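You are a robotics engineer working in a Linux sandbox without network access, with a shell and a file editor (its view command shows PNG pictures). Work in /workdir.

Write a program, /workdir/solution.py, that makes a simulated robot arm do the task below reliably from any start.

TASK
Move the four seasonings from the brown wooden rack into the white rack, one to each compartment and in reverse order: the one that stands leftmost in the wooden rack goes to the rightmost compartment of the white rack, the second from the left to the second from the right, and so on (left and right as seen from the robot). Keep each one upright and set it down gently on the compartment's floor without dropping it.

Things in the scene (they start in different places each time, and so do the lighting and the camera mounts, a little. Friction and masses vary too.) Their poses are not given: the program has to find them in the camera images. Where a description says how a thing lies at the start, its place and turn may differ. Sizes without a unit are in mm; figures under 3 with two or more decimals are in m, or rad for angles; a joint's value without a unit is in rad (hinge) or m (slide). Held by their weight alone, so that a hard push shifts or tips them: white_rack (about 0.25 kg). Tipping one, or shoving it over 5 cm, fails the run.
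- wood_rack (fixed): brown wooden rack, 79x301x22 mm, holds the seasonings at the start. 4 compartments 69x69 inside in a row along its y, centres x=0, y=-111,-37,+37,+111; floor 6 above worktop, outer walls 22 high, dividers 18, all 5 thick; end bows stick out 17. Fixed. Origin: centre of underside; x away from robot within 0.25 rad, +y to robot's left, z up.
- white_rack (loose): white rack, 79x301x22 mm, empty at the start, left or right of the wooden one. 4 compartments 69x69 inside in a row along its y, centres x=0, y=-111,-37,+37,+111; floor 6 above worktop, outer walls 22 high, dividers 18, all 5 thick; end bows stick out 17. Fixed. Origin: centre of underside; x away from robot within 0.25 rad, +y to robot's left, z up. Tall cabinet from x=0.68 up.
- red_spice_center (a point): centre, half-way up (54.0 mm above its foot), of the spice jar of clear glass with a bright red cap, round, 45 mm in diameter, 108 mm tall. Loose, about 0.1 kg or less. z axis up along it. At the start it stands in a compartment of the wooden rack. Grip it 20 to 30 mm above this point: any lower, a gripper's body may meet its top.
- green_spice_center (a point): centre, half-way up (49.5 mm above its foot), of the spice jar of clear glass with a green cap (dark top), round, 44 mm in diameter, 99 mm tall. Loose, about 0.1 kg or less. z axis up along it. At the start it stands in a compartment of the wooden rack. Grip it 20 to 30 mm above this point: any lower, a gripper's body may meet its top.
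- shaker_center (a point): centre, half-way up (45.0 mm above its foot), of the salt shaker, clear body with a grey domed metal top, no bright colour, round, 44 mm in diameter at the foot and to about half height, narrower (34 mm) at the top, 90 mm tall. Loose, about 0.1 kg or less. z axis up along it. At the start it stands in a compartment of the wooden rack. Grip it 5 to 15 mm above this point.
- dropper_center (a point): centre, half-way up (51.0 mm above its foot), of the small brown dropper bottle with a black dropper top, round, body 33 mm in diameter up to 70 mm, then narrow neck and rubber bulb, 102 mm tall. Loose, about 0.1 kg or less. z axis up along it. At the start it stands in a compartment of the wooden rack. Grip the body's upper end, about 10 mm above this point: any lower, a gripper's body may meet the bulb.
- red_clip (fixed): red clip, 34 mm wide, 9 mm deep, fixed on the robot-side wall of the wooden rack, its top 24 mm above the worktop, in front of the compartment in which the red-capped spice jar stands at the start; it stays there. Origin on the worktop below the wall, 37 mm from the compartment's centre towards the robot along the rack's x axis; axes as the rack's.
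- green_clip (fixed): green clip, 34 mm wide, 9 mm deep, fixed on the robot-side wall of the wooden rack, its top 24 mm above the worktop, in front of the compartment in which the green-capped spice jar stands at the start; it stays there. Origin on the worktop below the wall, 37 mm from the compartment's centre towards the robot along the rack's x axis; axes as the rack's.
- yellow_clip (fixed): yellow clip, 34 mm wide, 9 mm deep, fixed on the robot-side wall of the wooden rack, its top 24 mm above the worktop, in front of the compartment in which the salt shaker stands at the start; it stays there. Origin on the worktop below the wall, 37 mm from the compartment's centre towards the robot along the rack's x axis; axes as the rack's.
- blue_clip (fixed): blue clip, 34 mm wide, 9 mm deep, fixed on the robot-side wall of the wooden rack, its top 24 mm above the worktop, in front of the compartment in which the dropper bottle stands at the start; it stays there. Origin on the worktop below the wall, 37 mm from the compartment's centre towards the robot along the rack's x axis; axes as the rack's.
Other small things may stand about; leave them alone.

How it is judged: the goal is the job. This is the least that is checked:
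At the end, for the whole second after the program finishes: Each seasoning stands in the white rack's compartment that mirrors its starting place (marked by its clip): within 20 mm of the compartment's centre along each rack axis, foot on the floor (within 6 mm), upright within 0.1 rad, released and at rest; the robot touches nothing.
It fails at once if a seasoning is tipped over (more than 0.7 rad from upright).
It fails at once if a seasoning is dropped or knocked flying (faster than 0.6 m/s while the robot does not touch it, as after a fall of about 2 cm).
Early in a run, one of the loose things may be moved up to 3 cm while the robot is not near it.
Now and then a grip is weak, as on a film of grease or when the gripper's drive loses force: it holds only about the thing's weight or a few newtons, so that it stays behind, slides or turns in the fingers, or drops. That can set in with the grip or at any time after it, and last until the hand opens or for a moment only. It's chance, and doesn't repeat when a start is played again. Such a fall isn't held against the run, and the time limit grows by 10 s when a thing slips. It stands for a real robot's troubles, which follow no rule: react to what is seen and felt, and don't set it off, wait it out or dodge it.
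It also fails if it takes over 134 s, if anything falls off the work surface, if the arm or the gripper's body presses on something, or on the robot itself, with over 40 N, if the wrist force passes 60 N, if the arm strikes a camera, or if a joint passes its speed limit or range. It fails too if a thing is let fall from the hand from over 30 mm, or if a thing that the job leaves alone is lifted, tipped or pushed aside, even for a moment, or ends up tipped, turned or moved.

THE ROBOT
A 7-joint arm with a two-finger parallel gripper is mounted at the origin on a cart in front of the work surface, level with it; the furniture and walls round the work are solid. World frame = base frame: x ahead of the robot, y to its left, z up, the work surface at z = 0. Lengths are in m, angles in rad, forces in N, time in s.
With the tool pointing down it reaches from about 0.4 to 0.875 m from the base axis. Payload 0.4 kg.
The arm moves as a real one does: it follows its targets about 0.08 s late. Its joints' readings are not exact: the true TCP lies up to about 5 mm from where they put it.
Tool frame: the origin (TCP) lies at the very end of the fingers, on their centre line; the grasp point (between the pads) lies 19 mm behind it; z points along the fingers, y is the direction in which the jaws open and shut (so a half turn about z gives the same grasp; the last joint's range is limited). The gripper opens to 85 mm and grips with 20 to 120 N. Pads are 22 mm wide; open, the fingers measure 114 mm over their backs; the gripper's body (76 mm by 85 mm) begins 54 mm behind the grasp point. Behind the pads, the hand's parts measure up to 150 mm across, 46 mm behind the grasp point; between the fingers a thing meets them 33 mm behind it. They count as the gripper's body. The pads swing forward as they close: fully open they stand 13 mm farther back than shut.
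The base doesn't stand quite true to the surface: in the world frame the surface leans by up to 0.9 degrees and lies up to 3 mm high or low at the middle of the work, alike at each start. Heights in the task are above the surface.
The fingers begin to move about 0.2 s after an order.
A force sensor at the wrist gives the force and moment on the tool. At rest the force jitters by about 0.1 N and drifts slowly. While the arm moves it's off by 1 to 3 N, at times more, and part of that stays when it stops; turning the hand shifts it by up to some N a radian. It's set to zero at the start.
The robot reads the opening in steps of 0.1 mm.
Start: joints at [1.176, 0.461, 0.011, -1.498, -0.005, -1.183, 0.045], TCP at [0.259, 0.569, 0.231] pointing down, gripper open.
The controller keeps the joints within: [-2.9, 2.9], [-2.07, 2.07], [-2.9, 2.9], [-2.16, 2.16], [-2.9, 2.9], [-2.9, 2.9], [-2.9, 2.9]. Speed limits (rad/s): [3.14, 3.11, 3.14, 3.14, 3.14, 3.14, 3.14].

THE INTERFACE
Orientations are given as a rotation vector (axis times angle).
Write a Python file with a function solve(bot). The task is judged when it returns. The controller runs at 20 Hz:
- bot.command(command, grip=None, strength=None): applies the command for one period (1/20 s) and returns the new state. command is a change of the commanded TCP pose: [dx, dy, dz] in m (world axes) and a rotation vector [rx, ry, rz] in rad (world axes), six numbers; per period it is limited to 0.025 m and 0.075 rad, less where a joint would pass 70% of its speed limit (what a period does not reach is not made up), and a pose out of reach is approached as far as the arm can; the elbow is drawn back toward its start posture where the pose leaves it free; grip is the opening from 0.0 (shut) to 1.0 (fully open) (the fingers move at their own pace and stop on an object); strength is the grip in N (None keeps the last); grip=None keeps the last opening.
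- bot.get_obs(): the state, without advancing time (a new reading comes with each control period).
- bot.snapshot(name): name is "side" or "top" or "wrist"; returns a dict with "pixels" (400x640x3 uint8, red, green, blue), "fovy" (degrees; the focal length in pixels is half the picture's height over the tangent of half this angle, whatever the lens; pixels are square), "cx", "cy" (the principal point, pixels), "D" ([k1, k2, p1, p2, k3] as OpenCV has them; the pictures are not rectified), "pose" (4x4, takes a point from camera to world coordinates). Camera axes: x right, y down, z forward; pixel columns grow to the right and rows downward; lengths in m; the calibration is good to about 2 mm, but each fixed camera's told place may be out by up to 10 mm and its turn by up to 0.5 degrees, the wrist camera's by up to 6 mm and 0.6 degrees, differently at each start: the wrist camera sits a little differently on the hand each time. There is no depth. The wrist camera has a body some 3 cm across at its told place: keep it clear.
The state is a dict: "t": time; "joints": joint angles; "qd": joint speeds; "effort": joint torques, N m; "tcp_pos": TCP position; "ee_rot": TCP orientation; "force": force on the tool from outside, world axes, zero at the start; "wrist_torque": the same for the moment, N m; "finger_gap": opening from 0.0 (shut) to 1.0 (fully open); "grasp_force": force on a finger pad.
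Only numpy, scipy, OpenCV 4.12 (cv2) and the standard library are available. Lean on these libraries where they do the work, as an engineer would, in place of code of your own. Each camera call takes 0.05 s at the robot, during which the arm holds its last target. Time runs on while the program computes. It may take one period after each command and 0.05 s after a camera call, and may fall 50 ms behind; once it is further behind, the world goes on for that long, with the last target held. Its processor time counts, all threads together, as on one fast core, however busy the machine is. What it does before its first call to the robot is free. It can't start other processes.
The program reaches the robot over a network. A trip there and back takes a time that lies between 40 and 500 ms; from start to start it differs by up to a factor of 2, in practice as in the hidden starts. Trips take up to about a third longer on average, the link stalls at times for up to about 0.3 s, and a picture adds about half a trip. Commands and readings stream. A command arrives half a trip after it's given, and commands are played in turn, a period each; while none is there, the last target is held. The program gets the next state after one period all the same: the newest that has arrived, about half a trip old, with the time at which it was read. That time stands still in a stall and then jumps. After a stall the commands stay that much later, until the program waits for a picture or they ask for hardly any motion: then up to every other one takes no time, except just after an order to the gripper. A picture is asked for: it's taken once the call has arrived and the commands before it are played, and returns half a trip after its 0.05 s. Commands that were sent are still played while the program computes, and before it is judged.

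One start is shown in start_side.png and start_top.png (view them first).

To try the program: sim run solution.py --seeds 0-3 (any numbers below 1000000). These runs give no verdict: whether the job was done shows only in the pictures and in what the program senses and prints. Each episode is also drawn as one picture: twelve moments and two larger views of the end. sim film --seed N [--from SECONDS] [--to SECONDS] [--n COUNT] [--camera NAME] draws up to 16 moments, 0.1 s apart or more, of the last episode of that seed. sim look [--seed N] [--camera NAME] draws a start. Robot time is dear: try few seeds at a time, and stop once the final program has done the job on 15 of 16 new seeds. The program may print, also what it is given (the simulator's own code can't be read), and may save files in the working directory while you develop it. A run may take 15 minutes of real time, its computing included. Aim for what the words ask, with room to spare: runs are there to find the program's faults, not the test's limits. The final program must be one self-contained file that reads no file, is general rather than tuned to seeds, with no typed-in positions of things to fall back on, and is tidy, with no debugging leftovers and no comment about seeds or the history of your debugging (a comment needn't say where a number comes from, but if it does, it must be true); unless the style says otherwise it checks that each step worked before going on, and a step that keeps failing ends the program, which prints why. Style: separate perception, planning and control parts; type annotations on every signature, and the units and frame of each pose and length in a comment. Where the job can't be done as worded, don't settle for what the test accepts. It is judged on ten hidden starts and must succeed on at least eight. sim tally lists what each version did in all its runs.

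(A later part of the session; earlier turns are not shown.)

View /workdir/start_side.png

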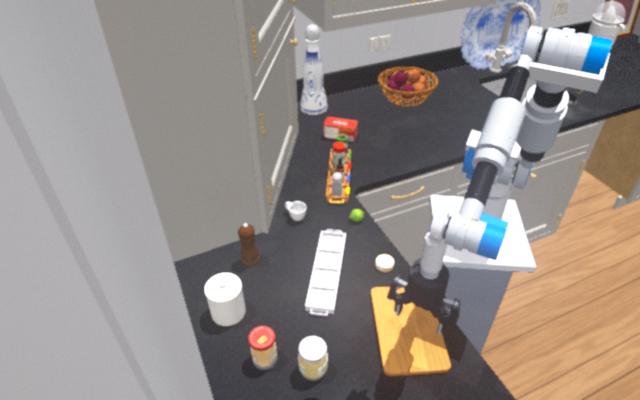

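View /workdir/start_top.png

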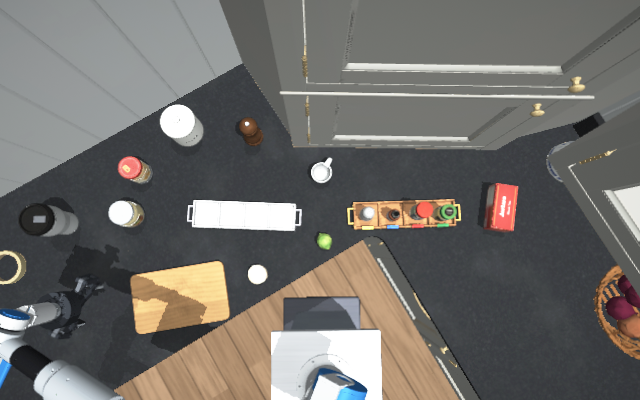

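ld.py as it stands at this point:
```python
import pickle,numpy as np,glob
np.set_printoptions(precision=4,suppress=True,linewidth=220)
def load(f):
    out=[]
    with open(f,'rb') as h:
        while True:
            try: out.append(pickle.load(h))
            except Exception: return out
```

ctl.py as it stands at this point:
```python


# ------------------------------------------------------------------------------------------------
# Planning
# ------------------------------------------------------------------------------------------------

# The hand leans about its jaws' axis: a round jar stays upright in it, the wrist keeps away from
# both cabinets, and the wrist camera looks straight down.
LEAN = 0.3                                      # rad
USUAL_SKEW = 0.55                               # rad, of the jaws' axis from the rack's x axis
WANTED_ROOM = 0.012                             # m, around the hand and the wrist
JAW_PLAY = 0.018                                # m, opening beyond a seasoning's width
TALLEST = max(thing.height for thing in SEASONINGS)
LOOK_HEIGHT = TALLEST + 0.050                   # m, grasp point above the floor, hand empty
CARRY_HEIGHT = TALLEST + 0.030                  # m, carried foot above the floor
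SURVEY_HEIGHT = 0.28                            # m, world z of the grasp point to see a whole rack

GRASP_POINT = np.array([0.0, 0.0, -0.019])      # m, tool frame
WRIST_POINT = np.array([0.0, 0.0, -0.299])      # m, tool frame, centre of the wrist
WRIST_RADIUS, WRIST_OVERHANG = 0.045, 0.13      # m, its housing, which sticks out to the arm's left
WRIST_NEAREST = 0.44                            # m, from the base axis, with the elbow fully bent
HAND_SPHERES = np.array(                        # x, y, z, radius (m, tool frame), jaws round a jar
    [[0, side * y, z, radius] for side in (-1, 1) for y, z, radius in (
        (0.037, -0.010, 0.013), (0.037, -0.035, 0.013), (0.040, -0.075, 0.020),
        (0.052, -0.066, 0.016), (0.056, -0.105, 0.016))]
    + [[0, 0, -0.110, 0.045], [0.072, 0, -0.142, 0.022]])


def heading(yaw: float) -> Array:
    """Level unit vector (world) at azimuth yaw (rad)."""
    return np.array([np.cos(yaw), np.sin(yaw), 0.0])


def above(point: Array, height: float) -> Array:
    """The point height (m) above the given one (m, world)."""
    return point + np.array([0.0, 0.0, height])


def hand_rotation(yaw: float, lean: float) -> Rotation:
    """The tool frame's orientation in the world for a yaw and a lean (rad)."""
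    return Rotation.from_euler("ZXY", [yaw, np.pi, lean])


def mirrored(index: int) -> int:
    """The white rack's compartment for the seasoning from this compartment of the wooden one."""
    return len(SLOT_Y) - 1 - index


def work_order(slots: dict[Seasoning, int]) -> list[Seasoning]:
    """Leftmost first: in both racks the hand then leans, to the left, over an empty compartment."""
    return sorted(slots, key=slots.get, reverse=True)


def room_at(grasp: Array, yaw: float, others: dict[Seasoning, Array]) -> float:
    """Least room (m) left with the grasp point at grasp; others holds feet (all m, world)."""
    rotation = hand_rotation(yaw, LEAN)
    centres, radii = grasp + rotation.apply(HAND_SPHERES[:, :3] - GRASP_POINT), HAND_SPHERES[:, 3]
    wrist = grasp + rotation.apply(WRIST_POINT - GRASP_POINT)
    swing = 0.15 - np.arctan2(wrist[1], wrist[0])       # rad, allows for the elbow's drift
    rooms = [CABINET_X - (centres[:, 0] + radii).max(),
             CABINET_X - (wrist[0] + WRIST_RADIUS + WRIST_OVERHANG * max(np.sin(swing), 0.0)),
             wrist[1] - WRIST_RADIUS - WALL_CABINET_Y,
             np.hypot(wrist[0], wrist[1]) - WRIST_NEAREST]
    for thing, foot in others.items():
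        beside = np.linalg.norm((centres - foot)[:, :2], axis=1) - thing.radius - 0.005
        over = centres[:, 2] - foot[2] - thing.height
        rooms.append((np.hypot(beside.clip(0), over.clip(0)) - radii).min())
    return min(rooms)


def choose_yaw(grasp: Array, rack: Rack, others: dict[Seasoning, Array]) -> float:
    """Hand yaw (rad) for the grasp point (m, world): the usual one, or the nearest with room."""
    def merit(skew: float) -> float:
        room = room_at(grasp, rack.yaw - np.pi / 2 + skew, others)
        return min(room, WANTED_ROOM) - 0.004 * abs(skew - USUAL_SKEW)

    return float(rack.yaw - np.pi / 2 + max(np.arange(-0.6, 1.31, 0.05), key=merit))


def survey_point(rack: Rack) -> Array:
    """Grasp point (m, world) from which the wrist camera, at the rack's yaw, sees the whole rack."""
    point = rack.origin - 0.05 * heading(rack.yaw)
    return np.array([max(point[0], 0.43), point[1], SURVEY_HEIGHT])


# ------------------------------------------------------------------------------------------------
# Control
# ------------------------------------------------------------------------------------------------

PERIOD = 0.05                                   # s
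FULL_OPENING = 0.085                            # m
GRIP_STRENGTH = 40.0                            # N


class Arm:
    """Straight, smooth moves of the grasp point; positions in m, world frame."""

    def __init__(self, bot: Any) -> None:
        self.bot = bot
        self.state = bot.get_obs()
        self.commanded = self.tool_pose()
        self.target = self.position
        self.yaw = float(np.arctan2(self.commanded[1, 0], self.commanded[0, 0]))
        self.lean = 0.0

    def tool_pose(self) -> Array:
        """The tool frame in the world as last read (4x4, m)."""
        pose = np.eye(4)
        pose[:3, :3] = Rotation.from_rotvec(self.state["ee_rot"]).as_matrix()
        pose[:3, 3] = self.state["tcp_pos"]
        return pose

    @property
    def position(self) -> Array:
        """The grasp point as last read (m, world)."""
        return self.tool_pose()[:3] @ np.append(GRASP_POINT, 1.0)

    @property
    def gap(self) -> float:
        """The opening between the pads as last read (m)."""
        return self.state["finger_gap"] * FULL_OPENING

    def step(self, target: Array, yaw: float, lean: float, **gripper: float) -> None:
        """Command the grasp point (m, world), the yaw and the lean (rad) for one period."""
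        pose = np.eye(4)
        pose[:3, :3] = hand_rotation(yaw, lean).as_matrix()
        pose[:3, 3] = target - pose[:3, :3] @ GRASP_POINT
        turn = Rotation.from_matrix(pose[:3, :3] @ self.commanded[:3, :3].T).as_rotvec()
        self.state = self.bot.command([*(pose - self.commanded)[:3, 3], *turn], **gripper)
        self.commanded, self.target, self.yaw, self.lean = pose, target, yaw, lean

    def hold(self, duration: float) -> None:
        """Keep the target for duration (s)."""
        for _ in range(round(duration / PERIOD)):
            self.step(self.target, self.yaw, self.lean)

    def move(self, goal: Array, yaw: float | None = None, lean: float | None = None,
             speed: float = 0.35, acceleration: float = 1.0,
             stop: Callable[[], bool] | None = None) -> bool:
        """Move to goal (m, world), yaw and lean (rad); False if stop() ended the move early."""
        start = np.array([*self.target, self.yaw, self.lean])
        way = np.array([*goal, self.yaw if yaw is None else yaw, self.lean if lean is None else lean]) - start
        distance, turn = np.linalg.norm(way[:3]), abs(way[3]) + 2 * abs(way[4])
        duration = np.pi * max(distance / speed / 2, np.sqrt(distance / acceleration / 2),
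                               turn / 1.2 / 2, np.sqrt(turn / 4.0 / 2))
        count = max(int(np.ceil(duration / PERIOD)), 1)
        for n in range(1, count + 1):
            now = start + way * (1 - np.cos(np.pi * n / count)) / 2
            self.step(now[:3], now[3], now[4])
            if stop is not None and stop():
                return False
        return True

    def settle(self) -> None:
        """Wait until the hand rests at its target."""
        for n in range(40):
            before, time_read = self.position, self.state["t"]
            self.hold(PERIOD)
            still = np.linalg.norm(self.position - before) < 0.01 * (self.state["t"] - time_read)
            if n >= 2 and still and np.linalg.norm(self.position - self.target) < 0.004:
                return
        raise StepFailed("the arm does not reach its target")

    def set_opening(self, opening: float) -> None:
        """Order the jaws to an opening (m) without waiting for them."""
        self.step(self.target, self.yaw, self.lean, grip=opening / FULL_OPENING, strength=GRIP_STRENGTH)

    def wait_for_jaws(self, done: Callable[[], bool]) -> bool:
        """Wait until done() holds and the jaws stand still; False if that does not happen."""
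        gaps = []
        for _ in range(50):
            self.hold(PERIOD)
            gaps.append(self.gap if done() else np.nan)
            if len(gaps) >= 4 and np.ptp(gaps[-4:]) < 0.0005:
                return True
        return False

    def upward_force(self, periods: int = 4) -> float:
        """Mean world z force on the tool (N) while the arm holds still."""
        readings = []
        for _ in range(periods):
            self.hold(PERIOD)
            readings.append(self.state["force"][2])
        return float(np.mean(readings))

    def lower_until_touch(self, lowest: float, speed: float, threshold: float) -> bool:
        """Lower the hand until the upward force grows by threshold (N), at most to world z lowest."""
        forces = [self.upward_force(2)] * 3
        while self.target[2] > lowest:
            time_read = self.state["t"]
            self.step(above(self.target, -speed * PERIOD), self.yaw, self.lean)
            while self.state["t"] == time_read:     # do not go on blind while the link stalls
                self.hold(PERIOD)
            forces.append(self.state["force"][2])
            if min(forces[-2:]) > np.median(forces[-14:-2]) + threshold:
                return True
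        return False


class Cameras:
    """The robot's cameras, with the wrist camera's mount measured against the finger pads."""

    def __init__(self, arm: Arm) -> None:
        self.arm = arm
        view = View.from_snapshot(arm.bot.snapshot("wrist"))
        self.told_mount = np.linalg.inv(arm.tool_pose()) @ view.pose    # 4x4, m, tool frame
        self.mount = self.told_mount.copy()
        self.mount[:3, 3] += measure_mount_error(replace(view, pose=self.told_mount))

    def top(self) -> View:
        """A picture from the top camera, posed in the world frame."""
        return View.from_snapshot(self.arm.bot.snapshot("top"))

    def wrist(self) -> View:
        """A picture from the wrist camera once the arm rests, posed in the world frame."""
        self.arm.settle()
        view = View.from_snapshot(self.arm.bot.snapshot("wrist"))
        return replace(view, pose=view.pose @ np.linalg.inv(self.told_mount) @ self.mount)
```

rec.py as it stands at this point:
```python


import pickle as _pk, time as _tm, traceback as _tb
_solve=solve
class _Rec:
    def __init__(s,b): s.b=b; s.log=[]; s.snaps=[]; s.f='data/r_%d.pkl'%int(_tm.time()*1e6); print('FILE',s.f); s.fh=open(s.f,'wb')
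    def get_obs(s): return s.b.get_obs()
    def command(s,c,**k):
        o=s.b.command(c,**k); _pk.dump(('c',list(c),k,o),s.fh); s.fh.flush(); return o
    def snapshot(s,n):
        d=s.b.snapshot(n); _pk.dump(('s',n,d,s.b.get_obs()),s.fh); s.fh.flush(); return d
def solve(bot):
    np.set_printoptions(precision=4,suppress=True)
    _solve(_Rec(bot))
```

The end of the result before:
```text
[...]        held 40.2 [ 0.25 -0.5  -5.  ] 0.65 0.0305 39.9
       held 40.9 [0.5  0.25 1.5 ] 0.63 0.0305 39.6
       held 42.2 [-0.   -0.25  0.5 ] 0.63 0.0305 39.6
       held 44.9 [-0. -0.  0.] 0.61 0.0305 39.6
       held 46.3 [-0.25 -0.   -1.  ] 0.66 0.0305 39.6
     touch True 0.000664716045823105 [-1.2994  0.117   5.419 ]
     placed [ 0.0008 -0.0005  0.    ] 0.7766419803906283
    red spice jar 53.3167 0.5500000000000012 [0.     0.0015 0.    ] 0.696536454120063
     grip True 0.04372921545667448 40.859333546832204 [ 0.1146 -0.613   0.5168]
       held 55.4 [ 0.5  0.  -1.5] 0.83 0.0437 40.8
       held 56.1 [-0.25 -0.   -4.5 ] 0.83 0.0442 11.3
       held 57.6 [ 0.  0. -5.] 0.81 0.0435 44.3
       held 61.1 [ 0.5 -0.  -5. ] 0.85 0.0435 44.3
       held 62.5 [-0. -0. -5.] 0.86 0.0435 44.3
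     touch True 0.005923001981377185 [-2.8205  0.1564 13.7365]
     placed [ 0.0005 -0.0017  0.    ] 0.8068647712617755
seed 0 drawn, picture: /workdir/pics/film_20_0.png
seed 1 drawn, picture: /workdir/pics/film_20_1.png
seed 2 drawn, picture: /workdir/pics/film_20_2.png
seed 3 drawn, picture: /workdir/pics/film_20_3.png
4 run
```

```bash
cd /workdir; python3 - <<'E'
from ld import *
import cv2
for f,a,b in (('2108805',29.2,30.6),('2232100',11.4,13.2),('2109965',55,57)):
    L=load('data/r_179922190'+f+'.pkl'); print(f)
    for e in L:
        o=e[3]
        if e[0]=='c' and a<o['t']<b: print(round(o['t'],2),round(o['tcp_pos'][2],4),round(o['finger_gap']*85,2),round(o['grasp_force'],1),o['force'].round(1),e[2] or '')
L=load('data/r_1799221902232100.pkl'); S=[e[2]['pixels'][:,:,::-1] for e in L if e[0]=='s']
ims=[S[i] for i in (2,3,4,5,6,8,9,11,12,14,27,29)]
cv2.imwrite('pics/v.png',np.vstack([np.hstack(ims[i:i+3]) for i in range(0,12,3)]))
E
```

View /workdir/pics/v.png

```text
2108805
29.25 0.0995 62.03 0.0 [-0.2 -2.1  0.3] 
29.3 0.0938 62.03 0.0 [-0.8 -2.2  1.2] 
29.35 0.0885 62.03 0.0 [ 0.1 -1.6  1.3] 
29.4 0.0836 62.03 0.0 [-0.6 -2.2  0.7] 
29.45 0.0792 62.03 0.0 [ 0.2 -1.8  0.6] 
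29.5 0.0754 62.03 0.0 [-0.3 -0.9  0.4] 
29.55 0.0723 62.03 0.0 [ 0.1 -1.1 -0.4] 
29.6 0.0699 62.03 0.0 [-0.4 -1.4 -0.6] 
29.65 0.0683 62.03 0.0 [ 0.3 -1.6 -0.7] 
29.7 0.0676 62.03 0.0 [ 0.6 -1.9 -0.5] 
29.75 0.0675 62.03 0.0 [ 0.6 -1.5  0.4] 
29.8 0.0675 62.03 0.0 [ 0.3 -1.7  0.3] {'grip': 0.0, 'strength': 40.0}
29.85 0.0675 62.03 0.0 [ 0.6 -1.6  0.1] 
29.9 0.0675 62.03 0.0 [ 0.4 -1.6  0.1] 
29.95 0.0675 62.03 0.0 [ 0.3 -1.7  0.1] 
30.0 0.0675 62.03 0.0 [ 0.4 -1.7  0.1] 
30.05 0.0675 57.4 0.0 [ 0.4 -1.6  0. ] 
30.1 0.0675 50.16 0.0 [ 0.4 -2.1  0.4] 
30.15 0.0675 42.82 16.3 [ 0.2  0.6 12.4] 
30.15 0.0675 42.82 16.3 [ 0.2  0.6 12.4] 
30.15 0.0675 42.82 16.3 [ 0.2  0.6 12.4] 
30.15 0.0675 42.82 16.3 [ 0.2  0.6 12.4] 
30.35 0.0677 42.22 41.9 [ 0.1 -0.5  8.8] 
30.4 0.0677 42.22 41.9 [ 0.  -0.6  9. ] 
30.45 0.0677 42.22 41.9 [-0.  -0.6  9. ] 
2232100
11.42 0.0721 62.03 0.0 [-0.   0.1  0.2] 
11.47 0.07 62.03 0.0 [-0.4 -0.2 -0.2] 
11.52 0.0686 62.03 0.0 [-0.3 -0.3 -0.6] 
11.57 0.0681 62.03 0.0 [-0.6 -0.3 -0.4] 
11.62 0.068 62.03 0.0 [-0.4  0.  -0.2] 
11.67 0.0679 62.03 0.0 [-0.5 -0.1 -0.1] {'grip': 0.0, 'strength': 40.0}
11.72 0.0678 62.03 0.0 [-0.3 -0.1  0.2] 
11.77 0.0676 62.03 0.0 [-0.5  0.   0.2] 
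11.82 0.0675 62.03 0.0 [-0.3 -0.3  0.3] 
11.87 0.0673 61.42 0.0 [-0.2 -0.1  0.1] 
11.92 0.0672 54.99 0.0 [-0.5 -0.   0.2] 
11.97 0.067 47.65 0.0 [-0.3 -0.   0.3] 
12.02 0.0672 42.02 40.5 [3.1 1.7 1.4] 
12.07 0.0671 42.02 41.1 [-0.9  0.7  7. ] 
12.12 0.0671 42.02 41.1 [-1.8  0.6  8.6] 
12.17 0.0671 42.02 41.1 [-2.4  1.  10. ] 
12.22 0.0669 42.02 39.9 [ 0.2 -0.1  2.2] 
12.27 0.0667 42.42 17.6 [ 0.  -0.6  1.9] 
12.32 0.0664 42.62 10.9 [ 0.1 -0.1  1.1] 
12.48 0.0663 42.62 9.8 [-0.1 -0.4 -0.7] 
12.53 0.0666 42.62 9.8 [-0.3 -0.5 -1.3] 
12.58 0.0672 42.62 10.0 [-0.3 -0.3 -1.5] 
12.63 0.0684 42.62 10.3 [-0.5 -0.6 -1.1] 
12.68 0.0703 42.62 10.4 [-0.6 -0.2 -0.6] 
12.73 0.0726 42.62 10.0 [ 0.3 -0.3 -0.8] 
12.78 0.0749 42.62 9.7 [ 0.1  0.6 -0.7] 
12.83 0.0768 42.62 9.4 [-0.5  0.4 -0.3] 
12.88 0.0777 42.62 9.2 [-0.8  0.3 -0.3] 
12.93 0.0783 41.82 42.4 [-0.8 -0.3 -1.2] 
12.98 0.0783 41.82 42.4 [-0.5 -0.5 -1.5] 
13.15 0.0786 41.82 42.4 [-0.3 -0.2 -1.2] 
2109965
55.04 0.0738 48.66 0.0 [-0.2 -0.6 -0.1] 
55.08 0.0741 43.73 40.7 [-0.  -1.   2.2] 
55.14 0.0741 43.73 41.0 [ 0.7 -0.8  1.5] 
55.19 0.0741 43.73 40.9 [ 0.5 -0.9  0.8] 
55.24 0.0741 43.73 40.9 [ 0.1 -0.6  0.5] 
55.29 0.0741 43.73 40.8 [ 0.  -0.6  0.2] 
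55.34 0.0741 43.73 40.8 [ 0.1 -0.6 -0.1] 
55.39 0.0741 43.73 40.8 [ 0.1 -0.6 -0.2] 
55.57 0.0741 43.73 40.8 [ 0.  -0.6 -0.4] 
55.62 0.0741 43.73 40.8 [ 0.2 -0.3 -0.2] 
55.67 0.0741 43.73 40.8 [ 0.3 -0.7 -0.6] 
55.72 0.0742 43.73 40.8 [ 0.1 -0.9 -1.2] 
55.76 0.0742 43.73 40.8 [-0.3 -0.7 -1.8] 
55.82 0.0754 43.73 40.8 [-0.2 -0.1 -2.1] 
55.86 0.0772 43.73 40.8 [-0.1 -0.1 -1.8] 
55.91 0.0797 43.73 40.8 [ 0.6  0.3 -0.7] 
55.97 0.082 43.63 41.2 [ 0.2 -0.7 -1.3] 
56.01 0.083 43.63 41.2 [ 0.4 -0.5 -0.6] 
56.06 0.0835 44.23 14.6 [ 0.1 -0.5 -1.4] 
56.12 0.0837 44.23 11.3 [-0.1 -0.5 -1.4] 
56.28 0.0837 43.53 44.3 [-0.2 -0.3 -1.7] 
56.34 0.0838 43.53 44.3 [-0.4 -0.5 -1.8] 
56.38 0.0843 43.53 44.3 [-0.1 -0.7 -1.9] 
56.44 0.086 43.53 44.3 [-0.2 -0.5 -2.1] 
56.48 0.0884 43.53 44.3 [ 0.2 -0.8 -2.3] 
56.53 0.0927 43.53 44.3 [-0.4  0.2 -2.3] 
56.58 0.0984 43.53 44.3 [-0.5  0.4 -2. ] 
56.64 0.1067 43.53 44.3 [-1.2 -0.2 -1.9] 
56.69 0.1147 43.53 44.3 [-0.1 -0.9 -1.9] 
56.74 0.1234 43.53 44.3 [ 0.6 -1.3 -1.7] 
56.79 0.1327 43.53 44.3 [ 0.6 -1.2 -2.1] 
56.84 0.1422 43.53 44.3 [ 0.4 -0.8 -2. ] 
56.88 0.1504 43.53 44.3 [-0.6 -1.  -1.1] 
56.94 0.1617 43.53 44.3 [ 0.2 -0.3 -1.5] 
56.99 0.1711 43.53 44.3 [-0.4 -0.8 -0.8]
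```

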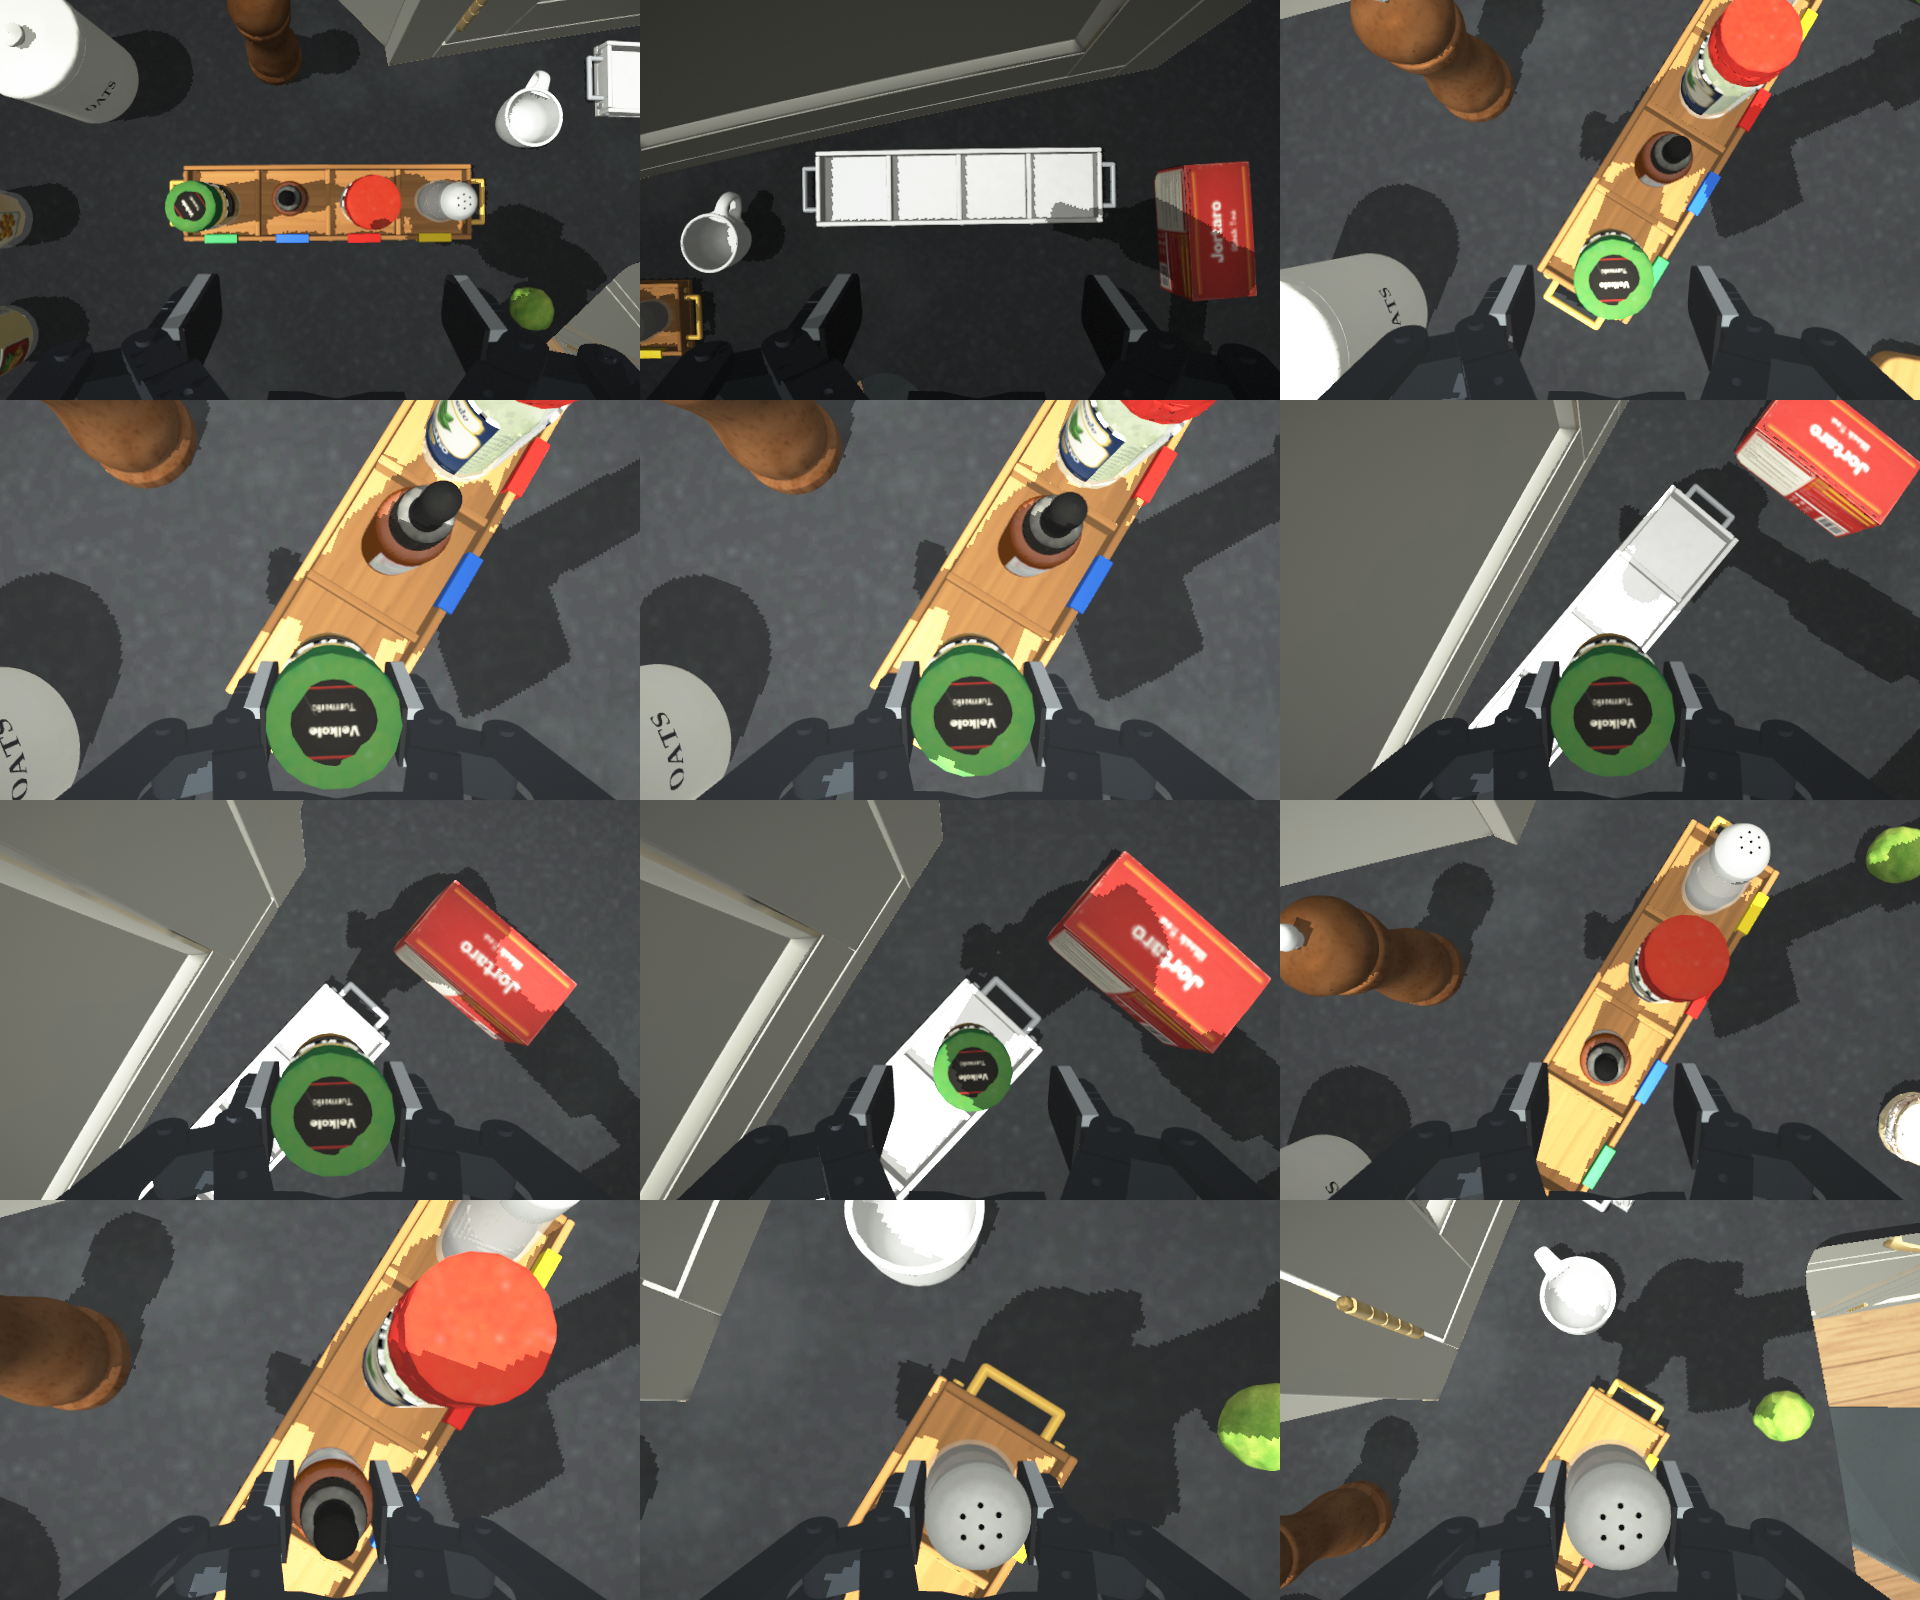

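```bash
cd /workdir; python3 - <<'E'
s=open('perc.py').read()
s+='''

def locate_held(view: View, thing: Seasoning, nominal: Array, yaw: float) -> tuple[Array, float]:
    """Foot (m, world) of a seasoning in the jaws, which may have slid down from nominal, and the match."""
    axes = yaw_matrix(yaw).T
    return match_rings(view, thing, nominal - [0, 0, 0.020], axes,
                       np.array([0.009, 0.002, 0.026]), np.array([0.001, 0.001, 0.002]))
'''
open('perc.py','w').write(s)
s=open('ctl.py').read()
s=s.replace('''SURVEY_HEIGHT = 0.28 ''','''SAFE_HEIGHT = 0.038                             # m, foot above the floor: it lands before it slides out
SURVEY_HEIGHT = 0.28 ''')
s=s.replace('''def survey_point(''','''def floor_under(point: Array, racks: list[Rack]) -> Array:
    """The place (m, world) on a rack's floor or on the worktop that lies under the point."""
    rack = min(racks, key=lambda rack: np.linalg.norm(point - rack.origin))
    local = (point - rack.origin) @ yaw_matrix(rack.yaw)
    inside = (np.abs(local[:2]) < RACK_HALF).all()
    return np.array([point[0], point[1], rack.origin[2] + (RACK_FLOOR if inside else 0.0)])


def free_compartments(racks: list[Rack], others: dict[Seasoning, Array]) -> list[Array]:
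    """Floor centres (m, world) of the compartments that none of the other feet stands in or next to."""
    spots = [rack.slot(index) for rack in racks for index in range(len(SLOT_Y))]
    return [spot for spot in spots if all(np.linalg.norm(spot - foot) > 0.055 for foot in others.values())]


def survey_point(''')
a=s.index("    def settle"); b=s.index("class Cameras")
s=s[:a]+'''    def await_reading(self) -> None:
        """Keep the target until a new reading arrives, however long the link stalls."""
        time_read = self.state["t"]
        while self.state["t"] == time_read:
            self.hold(PERIOD)

    def settle(self) -> None:
        """Wait until the hand rests at its target."""
        for n in range(40):
            before, time_read = self.position, self.state["t"]
            self.await_reading()
            still = np.linalg.norm(self.position - before) < 0.01 * (self.state["t"] - time_read)
            if n >= 2 and still and np.linalg.norm(self.position - self.target) < 0.004:
                return
        raise StepFailed("the arm does not reach its target")

    def order_jaws(self, opening: float, strength: float = GRIP_STRENGTH) -> None:
        """Order the jaws to an opening (m) with a strength (N) without waiting for them."""
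        self.step(self.target, self.yaw, self.lean, grip=opening / FULL_OPENING, strength=strength)

    def wait_for_jaws(self, done: Callable[[], bool]) -> bool:
        """Wait until done() holds and the jaws stand still; False if that does not happen."""
        gaps = []
        for _ in range(40):
            self.await_reading()
            gaps.append(self.gap if done() else np.nan)
            if len(gaps) >= 3 and np.ptp(gaps[-3:]) < 0.0005:
                return True
        return False

    def open_jaws(self, opening: float) -> None:
        """Open the jaws to opening (m) and wait for them."""
        self.order_jaws(opening)
        if not self.wait_for_jaws(lambda: self.gap > opening - 0.003):
            raise StepFailed("the jaws do not open")

    def lower_until_touch(self, lowest: float, speed: float, threshold: float) -> bool:
        """Lower the hand until the upward force grows by threshold (N), at most to world z lowest (m)."""
        forces = [self.state["force"][2]] * 3
        while self.target[2] > lowest:
            time_read = self.state["t"]
            self.step(above(self.target, -speed * PERIOD), self.yaw, self.lean)
            if self.state["t"] == time_read:
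                self.await_reading()
            forces.append(self.state["force"][2])
            if min(forces[-2:]) > np.median(forces[-14:-2]) + threshold:
                return True
        return False


'''+s[b:]
s=s.replace("GRIP_STRENGTH = 40.0                            # N\n","GRIP_STRENGTH = 40.0                            # N\nRESCUE_STRENGTH = 80.0                          # N, once a grip is felt to give way\n")
s=s.replace('''    def step(self, target''','''    @property
    def pad_force(self) -> float:
        """The force on a finger pad as last read (N)."""
        return self.state["grasp_force"]

    def step(self, target''')
open('ctl.py','w').write(s)
E
cat > job.py <<'E'


# ------------------------------------------------------------------------------------------------
# The job
# ------------------------------------------------------------------------------------------------

TRIES = 5                                       # grips per seasoning before giving up
GOOD_MATCH = 0.45                               # of a seasoning's circles in a picture
PLACED_WITHIN = 0.010                           # m, of the compartment's centre
EMPTY_GAP = 0.006                               # m, opening below which the jaws hold nothing


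@dataclass(frozen=True)
class Grip:
    """A seasoning in the jaws, as it was when they closed on it."""
    thing: Seasoning
    gap: float                                  # m
    seen_offset: Array                          # m, seen minus nominal foot: ahead, across and up
    height: float                               # m, grasp point above the foot


class Job:
    """Finds the racks, then moves and checks one seasoning after the other."""

    def __init__(self, bot: Any) -> None:
        self.arm = Arm(bot)
        self.cameras = Cameras(self.arm)
        top = self.cameras.top()
        self.wood, self.white = find_rack(top, wooden=True), find_rack(top, wooden=False)
        self.slots = read_clips(top, self.wood)
        self.feet: dict[Seasoning, Array] = {}  # m, world: where each is believed to stand
        self.white_rechecked = False
        self.something_fell = False

    def run(self) -> None:
        """Do the whole job."""
        if self.white.origin[1] > self.wood.origin[1]:          # the hand starts on the left
            self.white, self.wood = self.survey(self.white), self.survey(self.wood)
        else:
            self.wood, self.white = self.survey(self.wood), self.survey(self.white)
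        self.feet = {thing: self.wood.slot(index) for thing, index in self.slots.items()}
        for thing in work_order(self.slots):
            self.transfer(thing)
        if self.something_fell:                 # it may have struck one that was already in place
            for thing in reversed(work_order(self.slots)):
                self.transfer(thing)

    def goal(self, thing: Seasoning) -> Array:
        """Where the seasoning's foot belongs (m, world)."""
        return self.white.slot(mirrored(self.slots[thing]))

    def others(self, thing: Seasoning) -> dict[Seasoning, Array]:
        """Feet (m, world) of the other seasonings."""
        return {other: foot for other, foot in self.feet.items() if other != thing}

    def yaw_at(self, thing: Seasoning, foot: Array) -> float:
        """Hand yaw (rad) for holding the seasoning with its foot there (m, world)."""
        rack = min(self.wood, self.white, key=lambda rack: np.linalg.norm(foot - rack.origin))
        return choose_yaw(above(foot, thing.grip_height), rack, self.others(thing))

    def survey(self, rack: Rack) -> Rack:
        """Measure a roughly known rack with the wrist camera."""
        for _ in range(3):
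            self.arm.move(survey_point(rack), rack.yaw, LEAN)
            try:
                measured = fit_rack(self.cameras.wrist(), rack, 0.048, free_height=True)
            except StepFailed as trouble:
                print(f"{trouble}; looking again")
                continue
            if np.linalg.norm(measured.origin - rack.origin) < 0.04:
                return measured
            rack = measured                     # seen too obliquely to trust
        raise StepFailed("a rack cannot be measured with the wrist camera")

    def transfer(self, thing: Seasoning) -> None:
        """Pick and place the seasoning until it is seen standing in its compartment."""
        for tries_left in range(TRIES, -1, -1):
            foot = self.feet[thing] = self.find(thing)
            miss = np.linalg.norm(foot - self.goal(thing))
            if miss < PLACED_WITHIN:
                print(f"{thing.name}: in place, {miss * 1000:.0f} mm from the centre")
                return
            if tries_left == 0:
                break
            grip = self.grasp(thing, foot)
            if grip is not None:
                spot = self.goal(thing) if self.carry(grip, foot) else self.come_down(grip, foot)
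                self.set_down(grip, spot)
            self.let_go(thing)
        raise StepFailed(f"the {thing.name} is not in its place after {TRIES} tries")

    def look_at(self, thing: Seasoning, guess: Array, reach: float,
                aside: float = 0.0) -> tuple[Array, float]:
        """Foot (m, world) and match, seen from above the guess or aside (m) of that along world y."""
        self.arm.move(above(guess, LOOK_HEIGHT) + [0, aside, 0], self.yaw_at(thing, guess), LEAN)
        return locate_standing(self.cameras.wrist(), thing, guess, reach)

    def find(self, thing: Seasoning) -> Array:
        """Foot (m, world) of the standing seasoning; the hand ends above it."""
        self.arm.order_jaws(2 * thing.radius + JAW_PLAY)
        foot, match = self.look_at(thing, self.feet[thing], 0.022)
        if match > GOOD_MATCH and not self.something_fell:
            return foot
        for reach in (0.022, 0.08):             # two viewpoints agree only on a top of the right height
            rough, _ = self.look_at(thing, self.feet[thing], reach, aside=0.04)
            rough = floor_under(rough, [self.wood, self.white])
            foot, match = self.look_at(thing, rough, 0.022)
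            if match > GOOD_MATCH and np.linalg.norm(foot - rough) < 0.005:
                return foot
        raise StepFailed(f"the {thing.name} is not seen standing where it should be")

    def offset_in_jaws(self, thing: Seasoning, view: View) -> tuple[Array, float]:
        """Seen minus nominal foot (m: ahead of the hand, across, up) and the match."""
        nominal = above(self.arm.position, -thing.grip_height)
        foot, match = locate_held(view, thing, nominal, self.arm.yaw)
        return (foot - nominal) @ yaw_matrix(self.arm.yaw), match

    def shift_in_jaws(self, grip: Grip) -> Array | None:
        """How far the top has moved in the jaws (m: ahead, across, up); None if it is not seen."""
        offset, match = self.offset_in_jaws(grip.thing, self.cameras.wrist())
        return offset - grip.seen_offset if match > GOOD_MATCH else None

    def gives_way(self, grip: Grip) -> bool:
        """Whether the pads have lost force or the width between them has changed."""
        return self.arm.pad_force < 0.6 * GRIP_STRENGTH or abs(self.arm.gap - grip.gap) > 0.002

    def grasp(self, thing: Seasoning, foot: Array) -> Grip | None:
        """Close the jaws on the seasoning standing at foot (m, world); None if the grip is no good."""
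        arm = self.arm
        arm.move(above(foot, LOOK_HEIGHT))
        force = arm.state["force"][2]
        if not arm.move(above(foot, thing.grip_height), speed=0.12,
                        stop=lambda: arm.state["force"][2] > force + 8.0):
            print(f"{thing.name}: the fingers met something on the way down")
            return None
        arm.settle()
        arm.order_jaws(0.0)
        closed = arm.wait_for_jaws(lambda: arm.pad_force > 2.0 or arm.gap < EMPTY_GAP)
        if not closed or abs(arm.gap - thing.grip_width) > 0.005:
            print(f"{thing.name}: the jaws closed to {arm.gap * 1000:.0f} mm, which is not its width")
            return None
        offset, _ = self.offset_in_jaws(thing, self.cameras.wrist())
        grip = Grip(thing, arm.gap, offset, arm.position[2] - foot[2])
        if self.gives_way(grip):
            print(f"{thing.name}: the grip is weak")
            return None
        return grip

    def carry(self, grip: Grip, start: Array) -> bool:
        """Take the seasoning from start (m, world) to just above its goal; False if it slips."""
        arm, thing = self.arm, grip.thing

        def move(foot: Array, height: float, yaw: float | None = None, speed: float = 0.25) -> bool:
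            return arm.move(above(foot, grip.height + height), yaw, speed=speed,
                            stop=lambda: self.gives_way(grip))

        if not move(start, 0.012):
            return False
        shift = self.shift_in_jaws(grip)
        if shift is None or shift[2] < -0.006 or not move(start, CARRY_HEIGHT):
            return False
        if not self.white_rechecked:            # it is loose and may have been moved since the survey
            middle = self.white.to_world(np.array([-0.01, 0.0, RACK_FLOOR]))
            if not move(middle, CARRY_HEIGHT, self.yaw_at(thing, middle), speed=0.4):
                return False
            self.recheck_white()
        goal = self.goal(thing)
        return move(goal, CARRY_HEIGHT, self.yaw_at(thing, goal), speed=0.4) and move(goal, SAFE_HEIGHT)

    def recheck_white(self) -> None:
        """Measure the white rack again from over its middle, where its right half is in sight."""
        try:
            self.white = fit_rack(self.cameras.wrist(), self.white, 0.036, free_height=False, up_to=-0.03)
        except StepFailed:
            self.white = self.survey(self.white)
        self.white_rechecked = True

    def come_down(self, grip: Grip, start: Array) -> Array:
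        """Bring a slipping seasoning quickly low over the nearest free place (m, world); return that."""
        arm, thing = self.arm, grip.thing
        print(f"{thing.name}: the grip gives way; putting it down")
        arm.order_jaws(0.0, RESCUE_STRENGTH)
        spots = free_compartments([self.wood, self.white], self.others(thing))
        spots = [start] + [spot for spot in spots if np.linalg.norm(spot - start) > 0.037]
        spot = min(spots, key=lambda spot: np.linalg.norm((spot - arm.target)[:2]))
        low = min(arm.target[2], spot[2] + grip.height + SAFE_HEIGHT)
        for z, yaw in ((arm.target[2], self.yaw_at(thing, spot)), (low, None)):
            if not arm.move(np.array([spot[0], spot[1], z]), yaw, speed=0.45, acceleration=2.5,
                            stop=lambda: arm.gap < EMPTY_GAP):
                break
        return spot

    def set_down(self, grip: Grip, spot: Array) -> None:
        """Lower the seasoning by feel until it stands at spot (m, world), and note where it is."""
        arm, thing = self.arm, grip.thing
        for _ in range(3):
            shift = self.shift_in_jaws(grip)
            if arm.gap < EMPTY_GAP:
                print(f"{thing.name}: it has slid out of the jaws")
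                self.feet[thing] = floor_under(arm.position, [self.wood, self.white])
                self.something_fell = True
                return
            self.feet[thing] = spot
            if shift is None:                   # not seen: feel the way down from here
                self.touch_down(spot[2] + grip.height, 0.04)
                return
            if abs(shift[0]) > 0.004:           # turned in the jaws: lean the hand to right it
                turned = np.arctan2(shift[0], max(thing.height - grip.height + shift[2], 0.02))
                arm.move(arm.target, lean=float(np.clip(arm.lean + turned, LEAN - 0.12, LEAN + 0.2)))
            self.touch_down(spot[2] + grip.height - shift[2], RACK_RIM)
            shift = self.shift_in_jaws(grip)
            if shift is None or arm.position[2] - grip.height + shift[2] < spot[2] + 0.007:
                return
            print(f"{thing.name}: it stopped short of the floor")
            arm.move(above(spot, grip.height + CARRY_HEIGHT - shift[2]), lean=LEAN, speed=0.2)
            self.white = self.survey(self.white)
            spot = self.goal(thing)
            for height in (CARRY_HEIGHT - shift[2], SAFE_HEIGHT - shift[2]):
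                arm.move(above(spot, grip.height + height), self.yaw_at(thing, spot), speed=0.25)
        raise StepFailed(f"the {thing.name} does not get down to the floor; it is still in the hand")

    def touch_down(self, expected: float, margin: float) -> None:
        """Lower the hand until it feels contact, expected at world z within margin (m), and ease off."""
        arm = self.arm
        if arm.target[2] > expected + margin + 0.002:
            arm.move(np.array([*arm.target[:2], expected + margin]), speed=0.1)
            arm.hold(0.15)
        if arm.lower_until_touch(expected + 0.005, 0.02, 4.0):
            arm.move(above(arm.target, 0.002))
        else:
            arm.lower_until_touch(expected - 0.008, 0.005, 1.5)

    def let_go(self, thing: Seasoning) -> None:
        """Open the jaws and raise the hand clear of the seasonings."""
        arm = self.arm
        arm.open_jaws(2 * thing.radius + JAW_PLAY)
        clear = max(arm.target[2], self.feet[thing][2] + LOOK_HEIGHT)
        arm.move(np.array([*arm.target[:2], clear]), speed=0.2)


def solve(bot: Any) -> None:
    """Move the seasonings, or say why that could not be finished."""
    try:
        Job(bot).run()
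    except StepFailed as trouble:
        print(f"Giving up: {trouble}.")
    else:
        print("All four seasonings stand in the white rack.")
E
cat > rec.py <<'E'


import pickle as _pk, time as _tm, builtins as _bi
_solve=solve
_B=[None]
def print(*a): _bi.print('%.1f'%(_B[0].t),*a)
class _Rec:
    def __init__(s,b): s.b=b; s.t=0; s.f='data/r_%d.pkl'%int(_tm.time()*1e6); _bi.print('FILE',s.f); s.fh=open(s.f,'wb')
    def get_obs(s): return s.b.get_obs()
    def command(s,c,**k):
        o=s.b.command(c,**k); s.t=o['t']; _pk.dump(('c',list(c),k,o),s.fh); s.fh.flush(); return o
    def snapshot(s,n):
        d=s.b.snapshot(n); _pk.dump(('s',n,d,s.b.get_obs()),s.fh); s.fh.flush(); return d
_q={'stand':[], 'held':[]}
_ls=locate_standing; _sj=Job.shift_in_jaws; _lh=locate_held; _rw=Job.recheck_white; _cy=Job.yaw_at
def locate_standing(*a):
    r=_ls(*a); _q['stand'].append(round(r[1],2)); return r
def locate_held(*a):
    r=_lh(*a); _q['held'].append(round(r[1],2)); return r
def _s(s,g):
    r=_sj(s,g)
    if r is None or abs(r).max()>.0025: print('  shift',g.thing.name,None if r is None else r*1e3)
    return r
def _r(s):
    w=s.white; _rw(s); print('  racks',s.wood.origin,round(s.wood.yaw,2),s.white.origin,round(s.white.yaw,2),'moved',(s.white.origin-w.origin)*1e3)
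Job.shift_in_jaws=_s; Job.recheck_white=_r
def solve(bot):
    np.set_printoptions(precision=3,suppress=True)
    _B[0]=_Rec(bot); _solve(_B[0]); print({k:min(v,default=0) for k,v in _q.items()})
E
cat > mk.sh <<'E'
cat perc.py ctl.py job.py > solution.py; cat solution.py rec.py > dev.py
E
sh mk.sh; mv data/r_* old; sim run dev.py --seeds 10-15
```

```text
seed 10: ran (62.78 s, 0.89 s of it while the program computed)
  peaks (forces smoothed over 0.04 s; joint_speed as a share of its limit): {'wrist_N': 17.7, 'joint_speed': 0.68}
  printed:
    FILE data/r_1799222153107676.pkl
    15.7   racks [0.587 0.158 0.003] -0.17 [ 0.495 -0.233  0.001] 0.18 moved [ 1.146 -0.45   0.   ]
    22.4 salt shaker: in place, 1 mm from the centre
    36.6 red spice jar: in place, 1 mm from the centre
    49.6 green spice jar: in place, 1 mm from the centre
    57.2   shift dropper bottle [ 0.5  -0.25  2.5 ]
    61.3 dropper bottle: in place, 1 mm from the centre
    61.3 All four seasonings stand in the white rack.
    61.3 {'stand': 0.68, 'held': 0.58}
seed 11: ran (63.74 s, 0.88 s of it while the program computed)
  peaks (forces smoothed over 0.04 s; joint_speed as a share of its limit): {'wrist_N': 10.34, 'joint_speed': 0.5}
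  printed:
    FILE data/r_1799222153168443.pkl
    15.6   racks [0.558 0.254 0.002] -0.23 [ 0.526 -0.176  0.001] -0.18 moved [-0.737  2.898  0.   ]
    22.1 green spice jar: in place, 1 mm from the centre
    36.9 salt shaker: in place, 1 mm from the centre
    49.7 red spice jar: in place, 0 mm from the centre
    62.3 dropper bottle: in place, 0 mm from the centre
    62.3 All four seasonings stand in the white rack.
    62.3 {'stand': 0.66, 'held': 0.61}
seed 12: ran (65.71 s, 0.91 s of it while the program computed)
  peaks (forces smoothed over 0.04 s; joint_speed as a share of its limit): {'wrist_N': 19.44, 'joint_speed': 0.49}
  printed:
    FILE data/r_1799222153108372.pkl
    14.6   racks [ 0.507 -0.143  0.002] -0.16 [0.466 0.344 0.003] -0.19 moved [ 1.302 -1.111 -0.   ]
    21.4 dropper bottle: in place, 2 mm from the centre
    35.5 salt shaker: in place, 6 mm from the centre
    49.3 green spice jar: in place, 1 mm from the centre
    55.5   shift red spice jar [-0.5 -0.  -4. ]
    60.2   shift red spice jar [-0.5  -0.25 -4.  ]
    62.7   shift red spice jar [-0.75  0.   -4.  ]
    64.2 red spice jar: in place, 1 mm from the centre
    64.2 All four seasonings stand in the white rack.
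    64.2 {'stand': 0.62, 'held': 0.66}
seed 13: ran (64.88 s, 0.88 s of it while the program computed)
  peaks (forces smoothed over 0.04 s; joint_speed as a share of its limit): {'wrist_N': 8.36, 'joint_speed': 0.57}
  printed:
    FILE data/r_1799222153107782.pkl
    14.1   racks [ 0.569 -0.232  0.002] -0.12 [0.521 0.265 0.002] -0.25 moved [-1.201 -0.092 -0.   ]
    21.0 dropper bottle: in place, 1 mm from the centre
    34.9 salt shaker: in place, 1 mm from the centre
    48.9 green spice jar: in place, 1 mm from the centre
    63.4 red spice jar: in place, 1 mm from the centre
    63.4 All four seasonings stand in the white rack.
    63.4 {'stand': 0.66, 'held': 0.56}
seed 14: ran (62.03 s, 0.8 s of it while the program computed)
  peaks (forces smoothed over 0.04 s; joint_speed as a share of its limit): {'wrist_N': 9.61, 'joint_speed': 0.6}
  printed:
    FILE data/r_1799222246004738.pkl
    13.4   racks [ 0.579 -0.151  0.002] 0.18 [0.455 0.316 0.002] 0.11 moved [ 0.729 -1.38  -0.   ]
    19.5 dropper bottle: in place, 1 mm from the centre
    32.1 green spice jar: in place, 1 mm from the centre
    46.0 salt shaker: in place, 1 mm from the centre
    60.6 red spice jar: in place, 0 mm from the centre
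    60.6 All four seasonings stand in the white rack.
    60.6 {'stand': 0.6, 'held': 0.47}
seed 15: ran (63.48 s, 0.92 s of it while the program computed)
  peaks (forces smoothed over 0.04 s; joint_speed as a share of its limit): {'wrist_N': 11.62, 'joint_speed': 0.54}
  printed:
    FILE data/r_1799222247240732.pkl
    15.9   racks [0.559 0.23  0.001] -0.22 [ 0.575 -0.188  0.   ] -0.07 moved [ 2.367  1.659 -0.   ]
    22.2 green spice jar: in place, 1 mm from the centre
    28.1   shift dropper bottle [-1.25  0.5  -4.  ]
    31.9   shift dropper bottle [-1.   0.5 -3.5]
    35.6   shift dropper bottle [-1.25  0.25 -4.5 ]
    37.3 dropper bottle: in place, 1 mm from the centre
    49.8 red spice jar: in place, 1 mm from the centre
    62.0 salt shaker: in place, 3 mm from the centre
    62.0 All four seasonings stand in the white rack.
    62.0 {'stand': 0.67, 'held': 0.57}
seed 10 drawn, picture: /workdir/pics/film_26_10.png
seed 11 drawn, picture: /workdir/pics/film_26_11.png
seed 12 drawn, picture: /workdir/pics/film_26_12.png
seed 13 drawn, picture: /workdir/pics/film_26_13.png
seed 14 drawn, picture: /workdir/pics/film_26_14.png
seed 15 drawn, picture: /workdir/pics/film_26_15.png
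6 run
```

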